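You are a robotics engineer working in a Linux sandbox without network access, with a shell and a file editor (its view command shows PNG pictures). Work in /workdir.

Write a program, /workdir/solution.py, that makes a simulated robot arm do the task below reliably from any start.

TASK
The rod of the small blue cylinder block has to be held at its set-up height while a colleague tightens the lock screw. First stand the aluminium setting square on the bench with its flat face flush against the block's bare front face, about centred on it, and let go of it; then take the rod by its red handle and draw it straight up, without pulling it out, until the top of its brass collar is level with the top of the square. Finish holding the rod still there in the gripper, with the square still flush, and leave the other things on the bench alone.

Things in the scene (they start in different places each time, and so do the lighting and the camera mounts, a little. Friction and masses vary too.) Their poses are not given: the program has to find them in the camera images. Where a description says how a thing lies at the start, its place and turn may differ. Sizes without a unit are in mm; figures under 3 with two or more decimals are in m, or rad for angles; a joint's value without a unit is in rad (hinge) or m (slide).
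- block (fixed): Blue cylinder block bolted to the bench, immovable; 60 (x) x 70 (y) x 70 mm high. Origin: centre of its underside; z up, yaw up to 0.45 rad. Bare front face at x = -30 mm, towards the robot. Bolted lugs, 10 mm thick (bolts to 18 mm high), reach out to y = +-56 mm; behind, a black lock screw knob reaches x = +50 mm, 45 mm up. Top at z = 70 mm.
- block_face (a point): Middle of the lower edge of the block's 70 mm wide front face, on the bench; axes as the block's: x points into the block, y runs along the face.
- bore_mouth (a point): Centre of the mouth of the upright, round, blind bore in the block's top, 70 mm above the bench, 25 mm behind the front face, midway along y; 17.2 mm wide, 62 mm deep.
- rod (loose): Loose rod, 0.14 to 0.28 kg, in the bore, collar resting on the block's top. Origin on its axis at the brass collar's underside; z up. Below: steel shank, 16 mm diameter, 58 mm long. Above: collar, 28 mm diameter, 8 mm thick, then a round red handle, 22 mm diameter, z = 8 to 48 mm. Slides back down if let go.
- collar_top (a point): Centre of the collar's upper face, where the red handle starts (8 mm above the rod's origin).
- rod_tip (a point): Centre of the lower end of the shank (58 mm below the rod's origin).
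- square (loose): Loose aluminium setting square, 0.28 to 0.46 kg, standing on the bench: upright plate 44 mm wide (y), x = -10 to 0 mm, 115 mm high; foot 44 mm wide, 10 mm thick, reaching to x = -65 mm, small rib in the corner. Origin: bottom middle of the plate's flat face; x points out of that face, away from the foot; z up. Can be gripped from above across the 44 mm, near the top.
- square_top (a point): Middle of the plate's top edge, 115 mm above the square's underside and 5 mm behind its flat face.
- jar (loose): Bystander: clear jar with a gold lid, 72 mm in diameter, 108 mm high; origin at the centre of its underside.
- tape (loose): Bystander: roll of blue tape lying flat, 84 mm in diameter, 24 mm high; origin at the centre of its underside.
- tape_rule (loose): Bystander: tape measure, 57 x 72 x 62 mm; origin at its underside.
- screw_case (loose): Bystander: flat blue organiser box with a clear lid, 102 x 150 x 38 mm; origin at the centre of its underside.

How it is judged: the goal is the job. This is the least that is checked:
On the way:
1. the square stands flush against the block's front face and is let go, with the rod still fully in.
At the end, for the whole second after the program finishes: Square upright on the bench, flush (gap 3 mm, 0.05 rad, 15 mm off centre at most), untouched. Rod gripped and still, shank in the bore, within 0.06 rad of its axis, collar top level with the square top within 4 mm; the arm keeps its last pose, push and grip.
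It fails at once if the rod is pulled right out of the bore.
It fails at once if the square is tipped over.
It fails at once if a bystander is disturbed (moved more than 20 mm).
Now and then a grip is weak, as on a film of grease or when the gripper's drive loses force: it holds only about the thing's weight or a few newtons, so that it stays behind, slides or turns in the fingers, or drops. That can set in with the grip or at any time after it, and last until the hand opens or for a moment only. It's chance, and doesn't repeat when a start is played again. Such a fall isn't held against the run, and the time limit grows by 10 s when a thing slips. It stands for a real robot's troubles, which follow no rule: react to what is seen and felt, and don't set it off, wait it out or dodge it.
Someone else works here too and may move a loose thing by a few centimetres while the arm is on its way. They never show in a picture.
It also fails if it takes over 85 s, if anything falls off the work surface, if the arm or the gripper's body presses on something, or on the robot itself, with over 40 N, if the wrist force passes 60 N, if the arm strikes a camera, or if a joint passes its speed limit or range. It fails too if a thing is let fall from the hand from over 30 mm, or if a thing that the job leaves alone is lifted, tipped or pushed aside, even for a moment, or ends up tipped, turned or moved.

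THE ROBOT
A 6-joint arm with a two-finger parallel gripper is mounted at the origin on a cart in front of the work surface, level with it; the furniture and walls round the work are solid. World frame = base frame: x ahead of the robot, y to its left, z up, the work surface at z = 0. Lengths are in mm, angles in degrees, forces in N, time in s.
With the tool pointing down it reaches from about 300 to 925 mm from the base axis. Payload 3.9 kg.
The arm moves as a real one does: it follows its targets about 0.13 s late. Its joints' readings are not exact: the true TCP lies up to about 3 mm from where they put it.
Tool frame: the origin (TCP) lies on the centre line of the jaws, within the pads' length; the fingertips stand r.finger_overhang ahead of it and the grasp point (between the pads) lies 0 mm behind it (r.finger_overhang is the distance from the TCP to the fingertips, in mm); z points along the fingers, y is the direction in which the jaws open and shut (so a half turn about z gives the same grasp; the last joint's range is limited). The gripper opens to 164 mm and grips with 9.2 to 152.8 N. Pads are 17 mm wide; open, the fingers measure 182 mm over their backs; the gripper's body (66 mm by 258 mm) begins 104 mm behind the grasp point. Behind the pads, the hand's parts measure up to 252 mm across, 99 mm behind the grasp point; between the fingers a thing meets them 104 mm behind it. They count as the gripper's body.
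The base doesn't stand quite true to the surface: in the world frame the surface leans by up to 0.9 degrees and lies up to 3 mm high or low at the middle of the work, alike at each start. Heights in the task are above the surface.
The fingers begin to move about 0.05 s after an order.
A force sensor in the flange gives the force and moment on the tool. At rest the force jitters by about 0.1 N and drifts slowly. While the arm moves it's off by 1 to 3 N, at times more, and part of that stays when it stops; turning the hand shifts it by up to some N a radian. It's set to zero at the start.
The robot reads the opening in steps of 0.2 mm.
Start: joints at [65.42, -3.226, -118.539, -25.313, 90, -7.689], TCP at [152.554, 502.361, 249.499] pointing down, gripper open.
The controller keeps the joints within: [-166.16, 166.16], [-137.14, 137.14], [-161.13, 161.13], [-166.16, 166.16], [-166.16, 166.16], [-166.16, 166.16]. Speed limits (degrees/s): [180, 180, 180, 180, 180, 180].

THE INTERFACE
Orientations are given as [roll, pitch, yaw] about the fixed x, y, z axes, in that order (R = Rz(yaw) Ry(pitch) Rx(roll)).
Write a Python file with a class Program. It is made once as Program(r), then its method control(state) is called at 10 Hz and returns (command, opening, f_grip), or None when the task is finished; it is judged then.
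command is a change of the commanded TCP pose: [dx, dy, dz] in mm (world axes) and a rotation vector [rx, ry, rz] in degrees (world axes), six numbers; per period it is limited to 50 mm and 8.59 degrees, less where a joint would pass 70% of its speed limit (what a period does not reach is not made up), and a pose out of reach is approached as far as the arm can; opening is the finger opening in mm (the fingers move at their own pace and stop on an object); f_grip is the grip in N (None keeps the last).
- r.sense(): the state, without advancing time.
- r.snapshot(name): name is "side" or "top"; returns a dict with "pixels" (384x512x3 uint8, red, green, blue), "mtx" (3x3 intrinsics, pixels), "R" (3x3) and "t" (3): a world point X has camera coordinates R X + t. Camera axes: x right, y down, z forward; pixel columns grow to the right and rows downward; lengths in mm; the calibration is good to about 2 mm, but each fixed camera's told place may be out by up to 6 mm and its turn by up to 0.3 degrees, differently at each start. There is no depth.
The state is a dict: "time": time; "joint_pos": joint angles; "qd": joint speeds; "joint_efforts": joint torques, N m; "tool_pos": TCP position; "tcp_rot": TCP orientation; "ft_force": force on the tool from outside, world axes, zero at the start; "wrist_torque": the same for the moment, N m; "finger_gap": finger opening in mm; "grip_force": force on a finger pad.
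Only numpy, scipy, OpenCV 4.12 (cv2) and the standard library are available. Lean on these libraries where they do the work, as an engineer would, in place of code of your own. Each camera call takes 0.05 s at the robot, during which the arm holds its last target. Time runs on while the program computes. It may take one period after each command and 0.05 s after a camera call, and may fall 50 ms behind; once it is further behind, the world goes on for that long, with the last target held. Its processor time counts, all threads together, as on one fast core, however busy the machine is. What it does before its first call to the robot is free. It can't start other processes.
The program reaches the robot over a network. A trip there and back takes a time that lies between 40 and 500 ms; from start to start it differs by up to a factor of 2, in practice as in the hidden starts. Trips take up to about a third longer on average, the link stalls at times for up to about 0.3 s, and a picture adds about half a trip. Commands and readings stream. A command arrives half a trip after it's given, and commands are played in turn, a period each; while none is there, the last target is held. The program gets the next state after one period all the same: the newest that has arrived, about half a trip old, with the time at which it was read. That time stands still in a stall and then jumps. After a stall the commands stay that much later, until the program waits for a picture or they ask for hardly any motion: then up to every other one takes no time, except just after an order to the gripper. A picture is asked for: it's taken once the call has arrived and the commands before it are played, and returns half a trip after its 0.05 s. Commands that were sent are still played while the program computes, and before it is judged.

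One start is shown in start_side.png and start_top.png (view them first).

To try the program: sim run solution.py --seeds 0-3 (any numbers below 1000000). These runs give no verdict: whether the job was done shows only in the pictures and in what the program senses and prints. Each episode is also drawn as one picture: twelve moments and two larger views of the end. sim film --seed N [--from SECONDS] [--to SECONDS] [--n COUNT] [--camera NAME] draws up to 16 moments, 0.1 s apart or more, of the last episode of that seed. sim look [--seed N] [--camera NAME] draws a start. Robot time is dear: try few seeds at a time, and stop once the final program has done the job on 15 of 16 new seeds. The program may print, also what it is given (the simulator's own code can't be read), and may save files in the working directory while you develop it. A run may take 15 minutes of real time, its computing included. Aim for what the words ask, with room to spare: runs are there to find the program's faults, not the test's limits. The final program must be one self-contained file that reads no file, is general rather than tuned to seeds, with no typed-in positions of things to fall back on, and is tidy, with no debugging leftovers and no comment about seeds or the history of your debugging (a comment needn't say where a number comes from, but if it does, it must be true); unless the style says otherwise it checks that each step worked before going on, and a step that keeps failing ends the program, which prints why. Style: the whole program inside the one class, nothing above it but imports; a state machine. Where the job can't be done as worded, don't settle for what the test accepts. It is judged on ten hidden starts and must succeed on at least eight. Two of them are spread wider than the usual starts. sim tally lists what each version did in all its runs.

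```bash
cd /workdir; ls -la; sim --help; nproc; python3 -V
```

View /workdir/start_side.png

View /workdir/start_top.png

```text
total 472
drwxr-xr-x  3 agent agent   4096 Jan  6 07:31 .
drwxr-xr-x 23 root  root    4096 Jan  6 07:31 ..
drwxr-xr-x  2 agent agent   4096 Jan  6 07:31 pics
-rw-r--r--  1 agent agent 329227 Jan  1  1970 start_side.png
-rw-r--r--  1 agent agent 138974 Jan  1  1970 start_top.png
usage: sim [-h] {run,look,film,tally} ...

positional arguments:
  {run,look,film,tally}

options:
  -h, --help            show this help message and exit
4
Python 3.13.15
```

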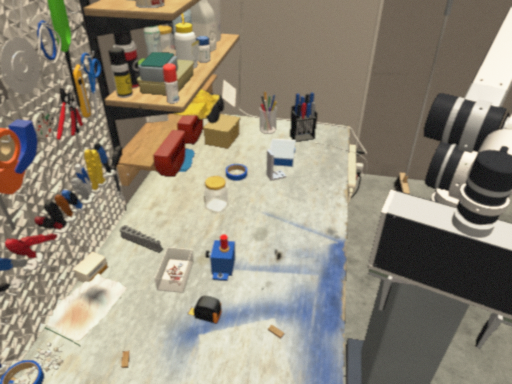

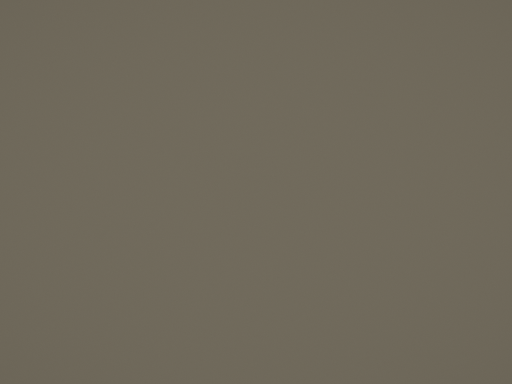

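```bash
cd /workdir; ls -la pics; for c in run look film tally; do sim $c --help; done; python3 -c "import PIL, matplotlib"; pip list 2>/dev/null
```

```text
total 8
drwxr-xr-x 2 agent agent 4096 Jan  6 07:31 .
drwxr-xr-x 3 agent agent 4096 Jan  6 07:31 ..
usage: sim run [-h] [--seeds SEEDS] [--film] program

positional arguments:
  program

options:
  -h, --help     show this help message and exit
  --seeds SEEDS
  --film
usage: sim look [-h] [--seed SEED] [--camera CAMERA]

options:
  -h, --help       show this help message and exit
  --seed SEED
  --camera CAMERA
usage: sim film [-h] [--seed SEED] [--from START] [--to STOP] [--n N]
                [--camera CAMERA]

options:
  -h, --help       show this help message and exit
  --seed SEED
  --from START
  --to STOP
  --n N
  --camera CAMERA
usage: sim tally [-h] [program]

positional arguments:
  program

options:
  -h, --help  show this help message and exit
Traceback (most recent call last):
  File "<string>", line 1, in <module>
    import PIL, matplotlib
ModuleNotFoundError: No module named 'matplotlib'
```

```bash
cd /workdir; cat > probe.py <<'E'
import numpy as np, cv2, pickle
class Program:
    def __init__(s,r):
        s.r=r; s.n=0
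        print([a for a in dir(r) if not a.startswith('_')], r.finger_overhang)
        print(r.sense())
    def control(s,st):
        for c in ('side','top'):
            d=s.r.snapshot(c)
            print(c,d['mtx'],d['R'],d['t'],-d['R'].T@d['t'], s.r.sense()['time'])
        return None
E
sim run probe.py --seeds 0-1; sim look --seed 1; sim look --seed 2 ; ls pics
```

```text
seed 0: ran (2.02 s)
  peaks (forces smoothed over 0.04 s; joint_speed as a share of its limit): {'wrist_N': 0.03, 'joint_speed': 0.0}
  printed:
    ['PlanningError', 'finger_overhang', 'sense', 'snapshot'] 11.0
    {'time': 0.0, 'joint_pos': array([  65.4186956 ,   -3.22294021, -118.57286082,  -25.28857861,
             90.00036289,   -7.69336097]), 'qd': array([ 0.04195205, -0.06306327, -0.13364176, -0.08312806, -0.08346667,
           -0.00361322]), 'joint_efforts': array([ 1.30518370e-02, -3.14936757e+01,  2.94553984e+01, -7.82665265e+00,
           -2.87267610e-02,  2.10575189e-02]), 'tool_pos': array([152.40512397, 502.00189576, 249.0585562 ]), 'tcp_rot': array([-1.79991428e+02,  6.07412546e-02,  7.31120609e+01]), 'ft_force': array([0., 0., 0.]), 'wrist_torque': array([-5.33934054e-05, -7.51262272e-04,  4.54446361e-04]), 'grip_force': 0.0, 'finger_gap': 164.052}
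    side [[412.31636355   0.         254.04634235]
     [  0.         412.31636355 190.59376965]
     [  0.           0.           1.        ]] [[-0.9810754  -0.19327991 -0.01157266]
     [-0.10451112  0.57891013 -0.80866587]
     [ 0.1629984  -0.79215272 -0.58815439]] [ 579.31011797  144.60702663 1277.52095931] [ 375.2260839  1040.24623789  875.02248938] 0.2583
    top [[419.69592634   0.         264.34235821]
     [  0.         419.69592634 191.98323699]
     [  0.           0.           1.        ]] [[-1.56179840e-01 -9.87728150e-01 -9.79163274e-04]
     [-7.73240379e-01  1.22881674e-01 -6.22092767e-01]
     [ 6.14578859e-01 -9.64012202e-02 -7.82942929e-01]] [ 107.48024688  529.97898558 1260.89679939] [-348.33311735  162.58855027 1317.01156792] 0.6167
seed 1: ran (2.02 s)
  peaks (forces smoothed over 0.04 s; joint_speed as a share of its limit): {'wrist_N': 0.03, 'joint_speed': 0.0}
  printed:
    ['PlanningError', 'finger_overhang', 'sense', 'snapshot'] 11.0
    {'time': 0.0, 'joint_pos': array([  65.42068112,   -3.22112059, -118.57562979,  -25.29055497,
             90.00092378,   -7.68810918]), 'qd': array([-0.02298237, -0.01728903, -0.11979237, -0.04795556,  0.09722556,
            0.0783191 ]), 'joint_efforts': array([ 2.44527641e-02, -3.15626170e+01,  2.94814193e+01, -7.81884497e+00,
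            2.93698263e-02,  4.89866723e-02]), 'tool_pos': array([152.38002899, 501.99727145, 249.02343964]), 'tcp_rot': array([-1.79990529e+02,  6.32557602e-02,  7.31087950e+01]), 'ft_force': array([0., 0., 0.]), 'wrist_torque': array([0.00870756, 0.0058047 , 0.0032811 ]), 'grip_force': 0.0, 'finger_gap': 164.052}
    side [[412.31636355   0.         254.04634235]
     [  0.         412.31636355 190.59376965]
     [  0.           0.           1.        ]] [[-0.9843384  -0.17616336 -0.00666242]
     [-0.10062904  0.59250691 -0.7992555 ]
     [ 0.14474706 -0.78606744 -0.60095446]] [ 576.76499072  138.21167714 1304.47735187] [ 392.82077285 1045.12066147  898.24057309] 0.2583
    top [[419.69592634   0.         264.34235821]
     [  0.         419.69592634 191.98323699]
     [  0.           0.           1.        ]] [[-0.18955015 -0.98167105 -0.01981668]
     [-0.77677821  0.16227132 -0.60850935]
     [ 0.60057169 -0.09994987 -0.79329923]] [ 109.07559465  503.24707363 1265.70393119] [-348.5592939   151.92072811 1312.47402066] 0.6167
2 run
picture: /workdir/pics/look_1.png
picture: /workdir/pics/look_2.png
look_1.png
look_2.png
```

View /workdir/pics/look_1.png

View /workdir/pics/look_2.png

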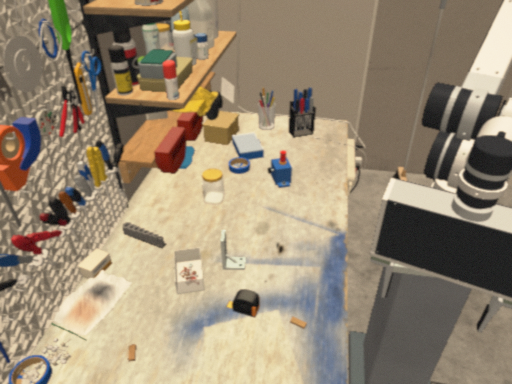

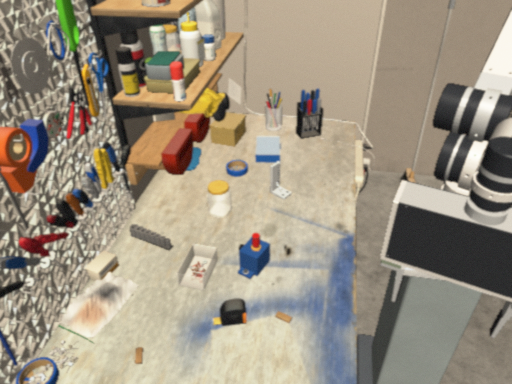

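```bash
cd /workdir; for s in 1 2 3 4; do sim look --seed $s --camera top; done; ls pics; python3 -c "
import cv2,glob,numpy as np
for f in sorted(glob.glob('pics/*'))+['start_top.png']:
    i=cv2.imread(f); print(f,i.shape,i.mean((0,1)),i.std((0,1)))
"
```

```text
picture: /workdir/pics/look_3.png
picture: /workdir/pics/look_4.png
picture: /workdir/pics/look_5.png
picture: /workdir/pics/look_6.png
look_1.png
look_2.png
look_3.png
look_4.png
look_5.png
look_6.png
pics/look_1.png (384, 512, 3) [116.19711304 138.26034546 152.58639018] [46.34643986 55.55941918 59.83057221]
pics/look_2.png (384, 512, 3) [128.94813029 146.18930054 156.24479675] [46.34184551 51.76538981 54.7925683 ]
pics/look_3.png (384, 512, 3) [ 82.74170939 100.00556946 116.13607788] [0.91394421 1.0185727  1.12375458]
pics/look_4.png (384, 512, 3) [ 88.25860596 103.36858622 118.38854472] [0.93918425 1.0376779  1.13981243]
pics/look_5.png (384, 512, 3) [ 89.76359558 101.72063192 115.30690002] [0.9582851  1.0336822  1.12029942]
pics/look_6.png (384, 512, 3) [ 88.80094401  96.73539734 100.70302836] [0.95010446 1.00106139 1.02479265]
start_top.png (384, 512, 3) [ 91.03829956 105.29811096 111.64931742] [0.96256004 1.05241948 1.0978543 ]
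```

```bash
cd /workdir; mkdir -p data; cat > probe.py <<'E'
import numpy as np, pickle, os
class Program:
    def __init__(s,r):
        s.r=r
    def control(s,st):
        out=[s.r.snapshot('side') for _ in range(3)]
        n=len([f for f in os.listdir('data') if f.startswith('s')])
        pickle.dump(out,open('data/s%03d.pkl'%n,'wb'))
        print(n, s.r.sense()['time'], -out[0]['R'].T@out[0]['t'])
        return None
E
time sim run probe.py --seeds 0-23 | grep -v -e peaks -e printed; ls data pics
```

```text
seed 0: ran (2.41 s)
    0 0.9917 [ 375.2260839  1040.24623789  875.02248938]
seed 1: ran (2.38 s)
    1 0.975 [ 392.82077285 1045.12066147  898.24057309]
seed 2: ran (3.03 s)
    3 1.5583 [ 397.89721551 1040.092884    893.29949164]
seed 3: ran (2.72 s)
    2 1.2667 [ 374.84806469 1037.65283315  889.99593558]
seed 4: ran (2.83 s)
    4 1.3583 [ 382.78667345 1046.39634936  899.37401407]
seed 5: ran (2.73 s)
    5 1.2917 [ 404.77340819 1035.83074341  883.0623048 ]
seed 6: ran (2.44 s)
    6 0.95 [ 377.87439898 1034.29007243  900.38924818]
seed 7: ran (2.61 s)
    7 1.175 [ 376.60921652 1020.99408782  868.47541269]
seed 8: ran (3.09 s)
    8 1.6167 [ 402.90850026 1049.20088775  891.23412673]
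seed 9: ran (2.95 s)
    9 1.4833 [ 392.96239316 1020.92489341  882.80025114]
seed 10: ran (2.69 s)
    10 1.25 [ 389.83488614 1060.4976685   874.96530121]
seed 11: ran (2.73 s)
    11 1.2917 [ 380.49327541 1037.53038198  880.05221328]
seed 12: ran (3.07 s)
    12 1.5833 [ 398.29638249 1026.83924813  895.44931559]
seed 13: ran (2.58 s)
    14 1.15 [ 402.84874637 1021.06740448  879.37497574]
seed 14: ran (2.33 s)
    13 0.925 [ 408.07255345 1054.40556647  879.33530397]
seed 15: ran (2.92 s)
    15 1.4583 [ 409.73110163 1022.91776546  891.34019932]
seed 16: ran (2.34 s)
    16 0.9417 [ 409.60323137 1031.66821064  892.99550444]
seed 17: ran (2.5 s)
    17 1.075 [ 385.28311565 1020.28791303  894.00126174]
seed 18: ran (2.52 s)
    18 1.1 [ 380.29301014 1037.9397056   908.84235394]
seed 19: ran (2.55 s)
    19 1.1333 [ 382.92669315 1054.46546468  878.70358158]
seed 20: ran (3.0 s)
    20 1.5333 [ 393.58452178 1026.00594169  906.94302745]
seed 21: ran (2.93 s)
    21 1.4667 [ 394.99331223 1050.99309698  866.40331999]
seed 22: ran (2.76 s)
    22 1.3083 [ 381.65377787 1020.42453359  884.34768272]
seed 23: ran (2.39 s)
    23 0.9917 [ 387.59733538 1039.32784324  883.89351388]
24 run
data:
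s000.pkl
s001.pkl
s002.pkl
s003.pkl
s004.pkl
s005.pkl
s006.pkl
s007.pkl
s008.pkl
s009.pkl
s010.pkl
s011.pkl
s012.pkl
s013.pkl
s014.pkl
s015.pkl
s016.pkl
s017.pkl
s018.pkl
s019.pkl
s020.pkl
s021.pkl
s022.pkl
s023.pkl

pics:
look_1.png
look_2.png
look_3.png
look_4.png
look_5.png
look_6.png

real	0m45.940s
user	0m0.032s
sys	0m0.010s
```

```bash
cd /workdir; mv data/s002.pkl t; mv data/s003.pkl data/s002.pkl; mv t data/s003.pkl;  mv data/s013.pkl t; mv data/s014.pkl data/s013.pkl; mv t data/s014.pkl
cat > v1.py <<'E'
import pickle,cv2,numpy as np
for g in range(4):
    T=[]
    for n in range(6*g,6*g+6):
        d=pickle.load(open('data/s%03d.pkl'%n,'rb'))
        im=d[0]['pixels'][110:340,150:360,::-1]
        im=cv2.resize(im,None,fx=3,fy=3,interpolation=cv2.INTER_CUBIC)
        cv2.putText(im,str(n),(5,25),0,1,(0,0,255),2)
        T.append(im)
    cv2.imwrite('m%d.png'%g,np.vstack([np.hstack(T[:3]),np.hstack(T[3:])]))
a=np.array([x['pixels'] for x in d],float); print(a.std(0,ddof=1).mean(), a.mean((1,2)))
E
python3 v1.py
```

View /workdir/m0.png

View /workdir/m1.png

View /workdir/m2.png

```text
1.4879397512151984 [[142.92087301 129.31628418 106.73977661]
 [142.91283162 129.31063334 106.73013306]
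 [142.9112498  129.30359395 106.7274882 ]]
```

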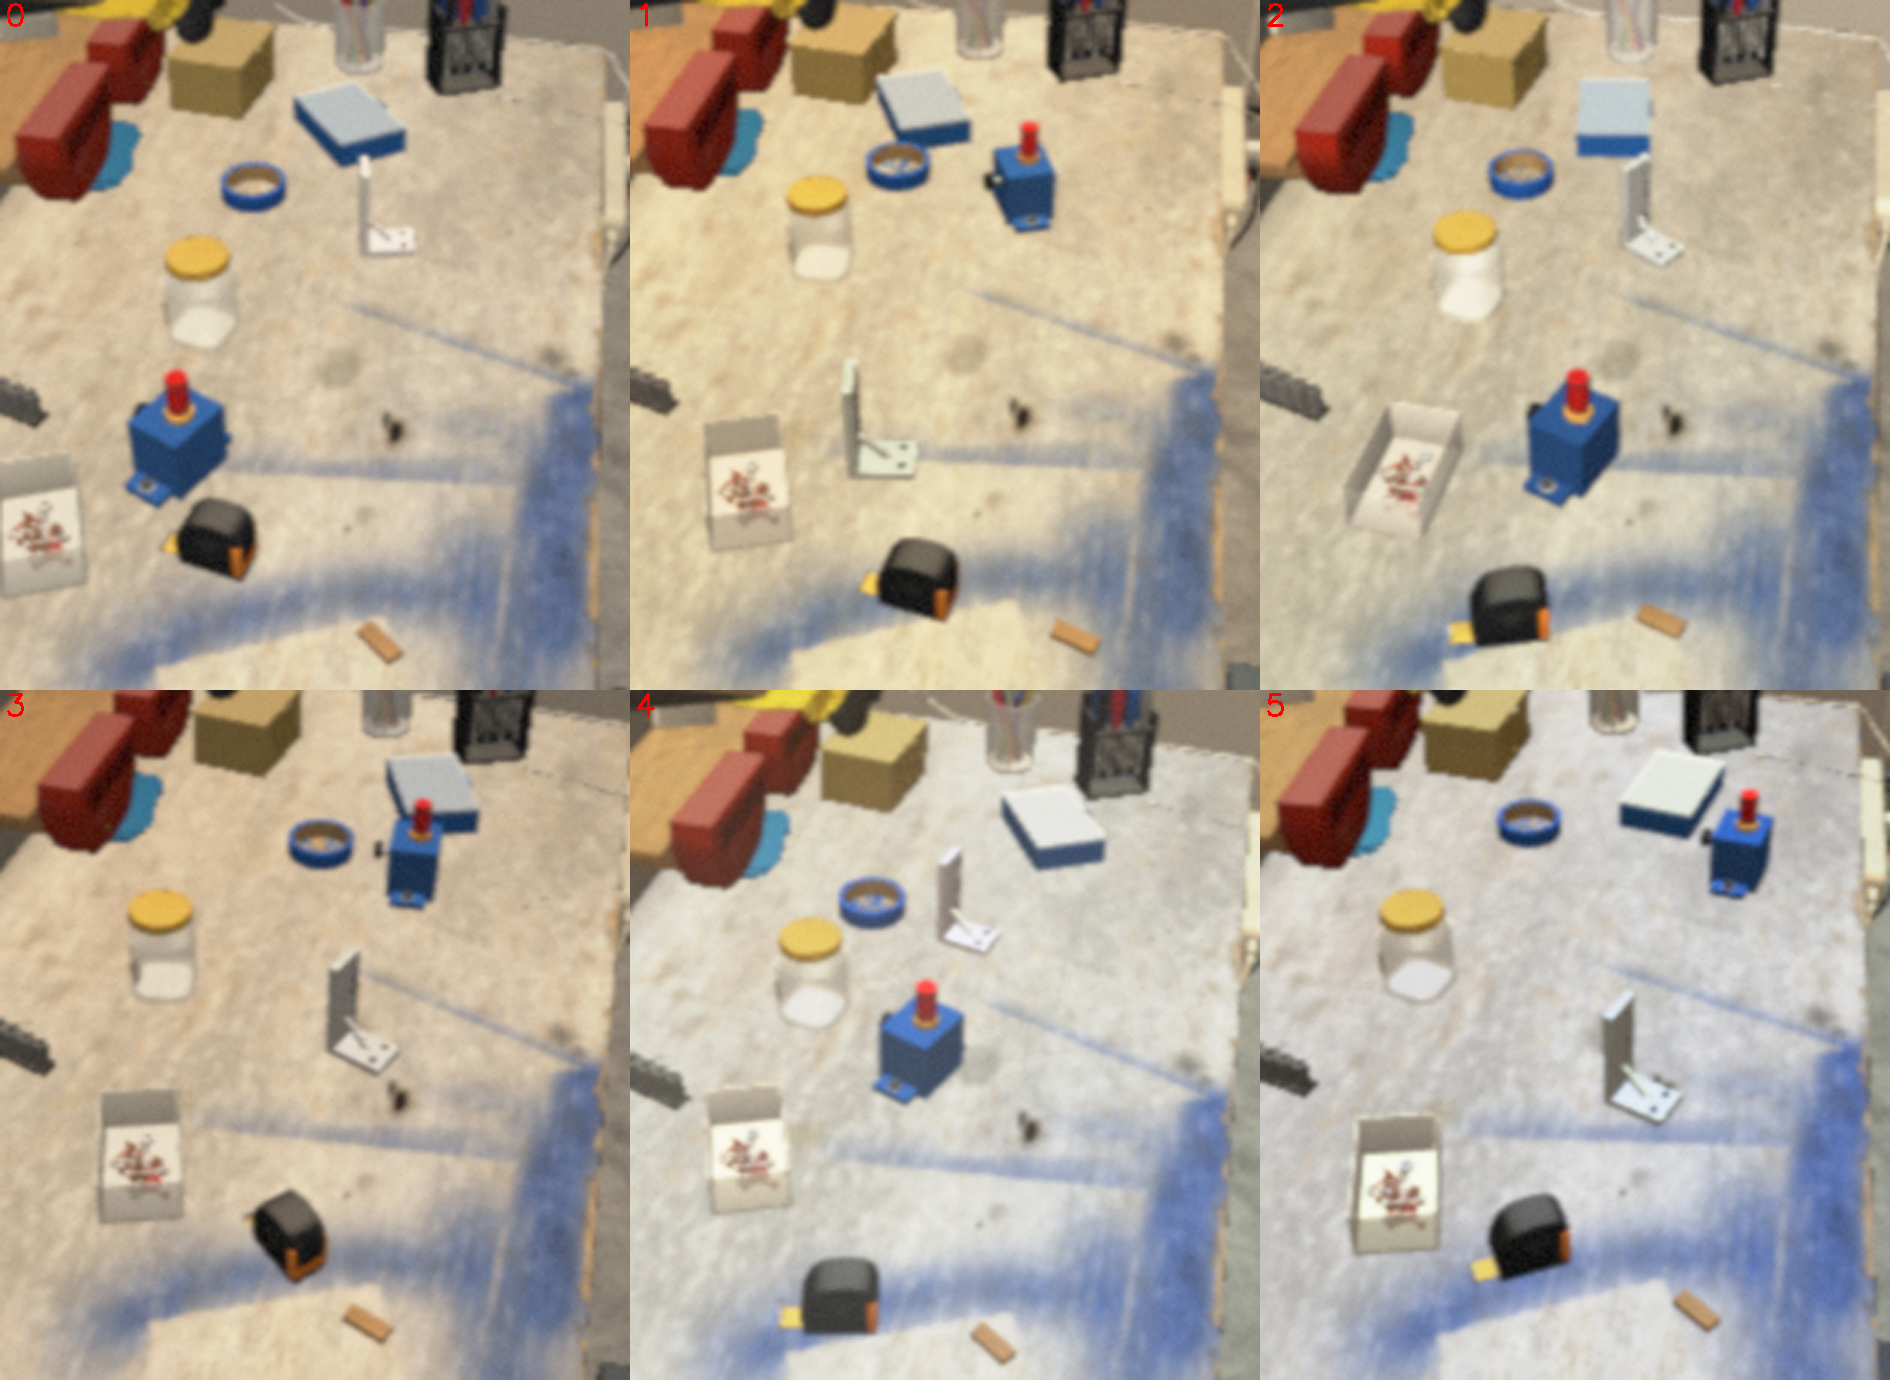

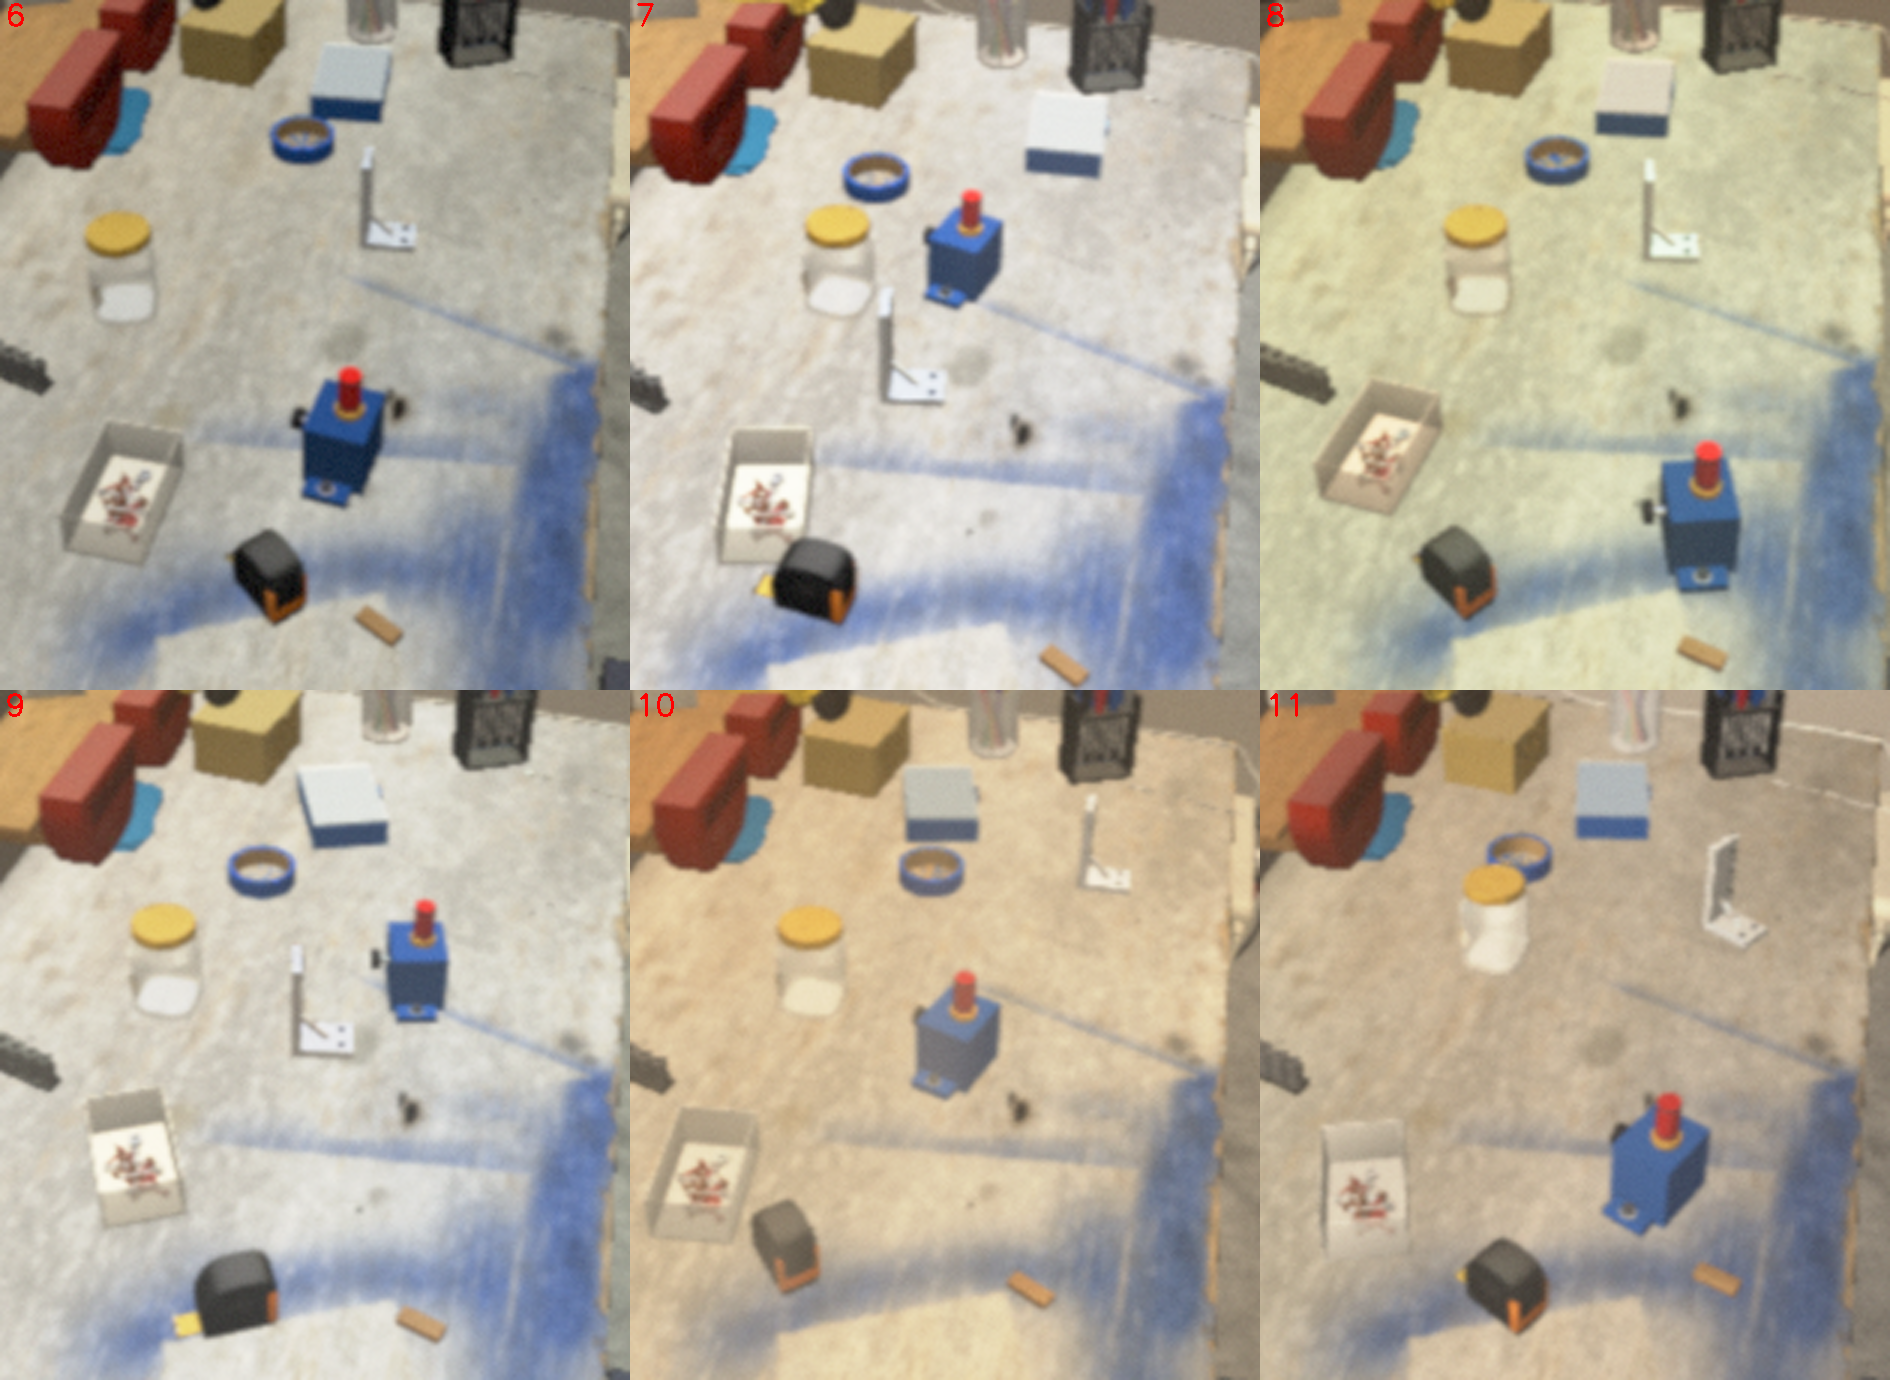

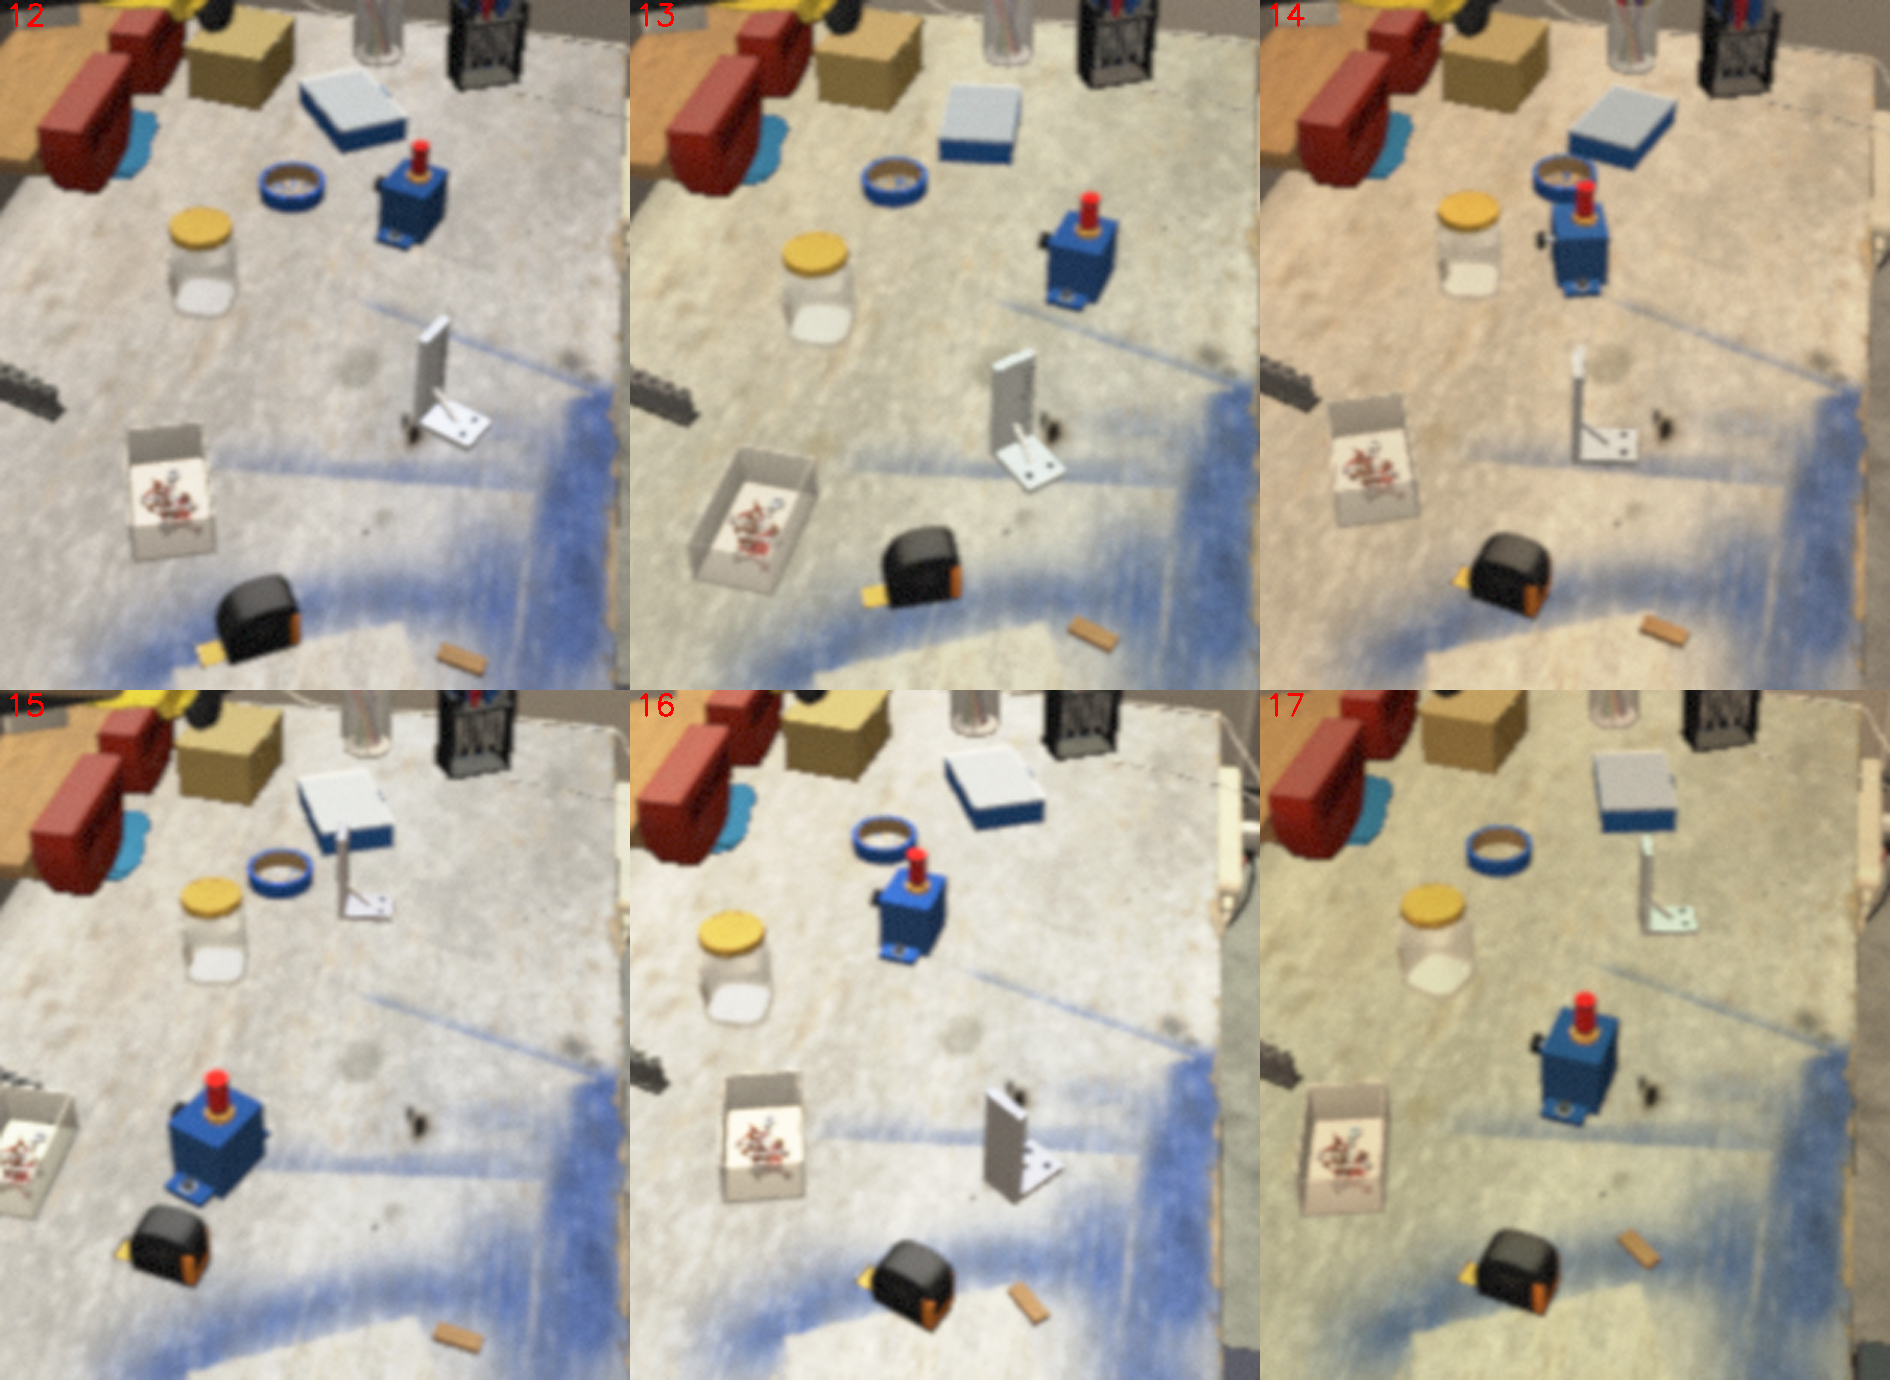

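```bash
cd /workdir; cat > v2.py <<'E'
import pickle,cv2,numpy as np
L={0:(385,210),1:(880-630,420),3:(360,1010-690),8:(1670-1260,210),13:(1020-630,420),16:(1020-630,1145-690),10:(1100-630,845-690),11:(1730-1260,890-690)}
B={0:(180,440),1:(1025-630,180),8:(1700-1260,515),11:(1660-1260,1165-690)}
T=[]
for D in (L,B):
  for n,(u,v) in D.items():
    d=pickle.load(open('data/s%03d.pkl'%n,'rb'))
    u=150+u//3;v=110+v//3
    im=np.mean([x['pixels'] for x in d],0)[v-28:v+28,u-22:u+22,::-1].astype(np.uint8)
    im=cv2.resize(im,None,fx=10,fy=10,interpolation=cv2.INTER_CUBIC)
    T.append(im)
cv2.imwrite('z.png',np.vstack([np.hstack(T[i:i+4]) for i in (0,4,8)]))
E
python3 v2.py
cat > probe2.py <<'E'
import numpy as np, pickle, os
from scipy.spatial.transform import Rotation as Ro
class Program:
    def __init__(s,r):
        s.r=r; s.log=[]; s.shots=[]
        st=r.sense(); s.p=st['tool_pos'].copy(); s.R=Ro.from_euler('xyz',st['tcp_rot'],degrees=True)
        s.g=s.run(); s.op=164
    def go(s,p,yaw,v=25):
        R=Ro.from_euler('xyz',[180,0,yaw],degrees=True)
        d=np.array(p)-s.p; w=(R*s.R.inv()).as_rotvec(degrees=True)
        n=int(max(np.linalg.norm(d)/v,np.linalg.norm(w)/5,2)*1.5)+1
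        u=np.linspace(0,1,n+1); u=np.diff(u*u*(3-2*u))
        for k in u: yield np.r_[d*k,w*k]
        s.p=np.array(p,float); s.R=R
        for _ in range(8): yield np.zeros(6)
    def shot(s):
        d=s.r.snapshot('side'); d['st']=s.r.sense(); s.shots.append(d)
        print(d['st']['tool_pos'].round(2),d['st']['tcp_rot'].round(2),d['st']['finger_gap'],d['st']['ft_force'].round(2),d['st']['wrist_torque'].round(3),d['st']['joint_pos'].round(1))
    def run(s):
        s.shot()
        yield from s.go([400,300,250],90); s.shot()
        for p,yaw,op in [([500,0,200],180,164),([500,0,200],180,80),([500,0,200],180,0),([500,0,200],135,80),([500,0,200],90,80),([500,0,200],90,0),([500,-250,200],90,80),([500,-250,200],180,80),([600,-100,200],210,80)]:
            s.op=op
            yield from s.go(p,yaw); 
            for _ in range(5): yield np.zeros(6)
            s.shot()
        t=s.r.snapshot('top'); print('top',t['pixels'].std((0,1)))
    def control(s,st):
        s.log.append((st,s.p.copy()))
        try: c=next(s.g)
        except StopIteration:
            pickle.dump((s.log,s.shots),open('data/p2.pkl','wb')); return None
        s.log[-1]=(st,c)
        return c,s.op,40
E
sim run probe2.py --seeds 1
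```

View /workdir/z.png

```text
seed 1: ran (32.6 s)
  peaks (forces smoothed over 0.04 s; joint_speed as a share of its limit): {'wrist_N': 2.54, 'joint_speed': 0.38}
  printed:
    [152.41 501.99 249.06] [-1.7999e+02  6.0000e-02  7.3110e+01] 164.052 [-0.22  0.12 -0.05] [0.015 0.004 0.006] [  65.4   -3.2 -118.6  -25.3   90.    -7.7]
    [400.16 300.37 250.45] [ 1.7999e+02 -6.0000e-02  9.0000e+01] 164.052 [ 0.57  1.84 -0.27] [ 0.006 -0.01   0.004] [  28.8   -6.8 -121.6  -24.8   90.1  -61.2]
    [495.48  99.47 200.47] [-175.49    1.02  172.01] 164.052 [ 0.94  8.73 -0.21] [ 0.238  0.011 -0.141] [   6.1   -1.5 -126.2  -34.5   85.4 -165.9]
    [495.5   99.44 200.48] [-175.48    1.02  172.  ] 80.073 [ 0.61  8.69 -0.16] [ 0.227  0.012 -0.143] [   6.1   -1.5 -126.2  -34.5   85.4 -165.9]
    [495.5   99.49 200.48] [-175.48    1.02  172.02] 0.434 [ 1.29  8.54 -0.01] [ 0.228  0.009 -0.141] [   6.1   -1.5 -126.2  -34.5   85.4 -165.9]
    [495.48  99.45 200.46] [-175.48    1.01  127.22] 80.073 [ 2.34  4.96 -0.7 ] [ 0.162 -0.14  -0.059] [   5.3   -0.5 -122.7  -29.    86.8 -121.8]
    [495.53  99.49 200.53] [-175.49    1.     82.22] 80.073 [ 1.24  0.57 -0.17] [ 0.008 -0.213 -0.012] [   3.4   -0.2 -121.5  -26.7   89.9  -78.7]
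    [495.56  99.49 200.53] [-175.49    1.01   82.22] 0.434 [ 0.93  0.75 -0.3 ] [ 0.001 -0.207 -0.016] [   3.4   -0.2 -121.5  -26.7   89.9  -78.7]
    [ 495.49 -150.53  200.48] [-175.48    1.01   82.22] 80.073 [1.11 1.48 0.08] [ 0.009 -0.219 -0.015] [ -23.4    1.4 -120.2  -27.6   87.8 -105.5]
    [522.71 -25.63 200.49] [-169.67    2.41  161.56] 80.073 [ 1.68  7.85 -0.84] [ 0.479 -0.061 -0.13 ] [  -4.6    1.5 -123.8  -35.2   79.4 -165.9]
    [610.34 199.42 200.52] [-166.25    3.22 -175.46] 80.073 [-0.39 10.11 -1.22] [ 0.617  0.164 -0.16 ] [  18.2   16.6 -106.1  -32.5   75.9 -165.9]
    top [1.12428601 1.01882151 0.91565285]
seed 1 drawn, picture: /workdir/pics/film_27_1.png
1 run
```

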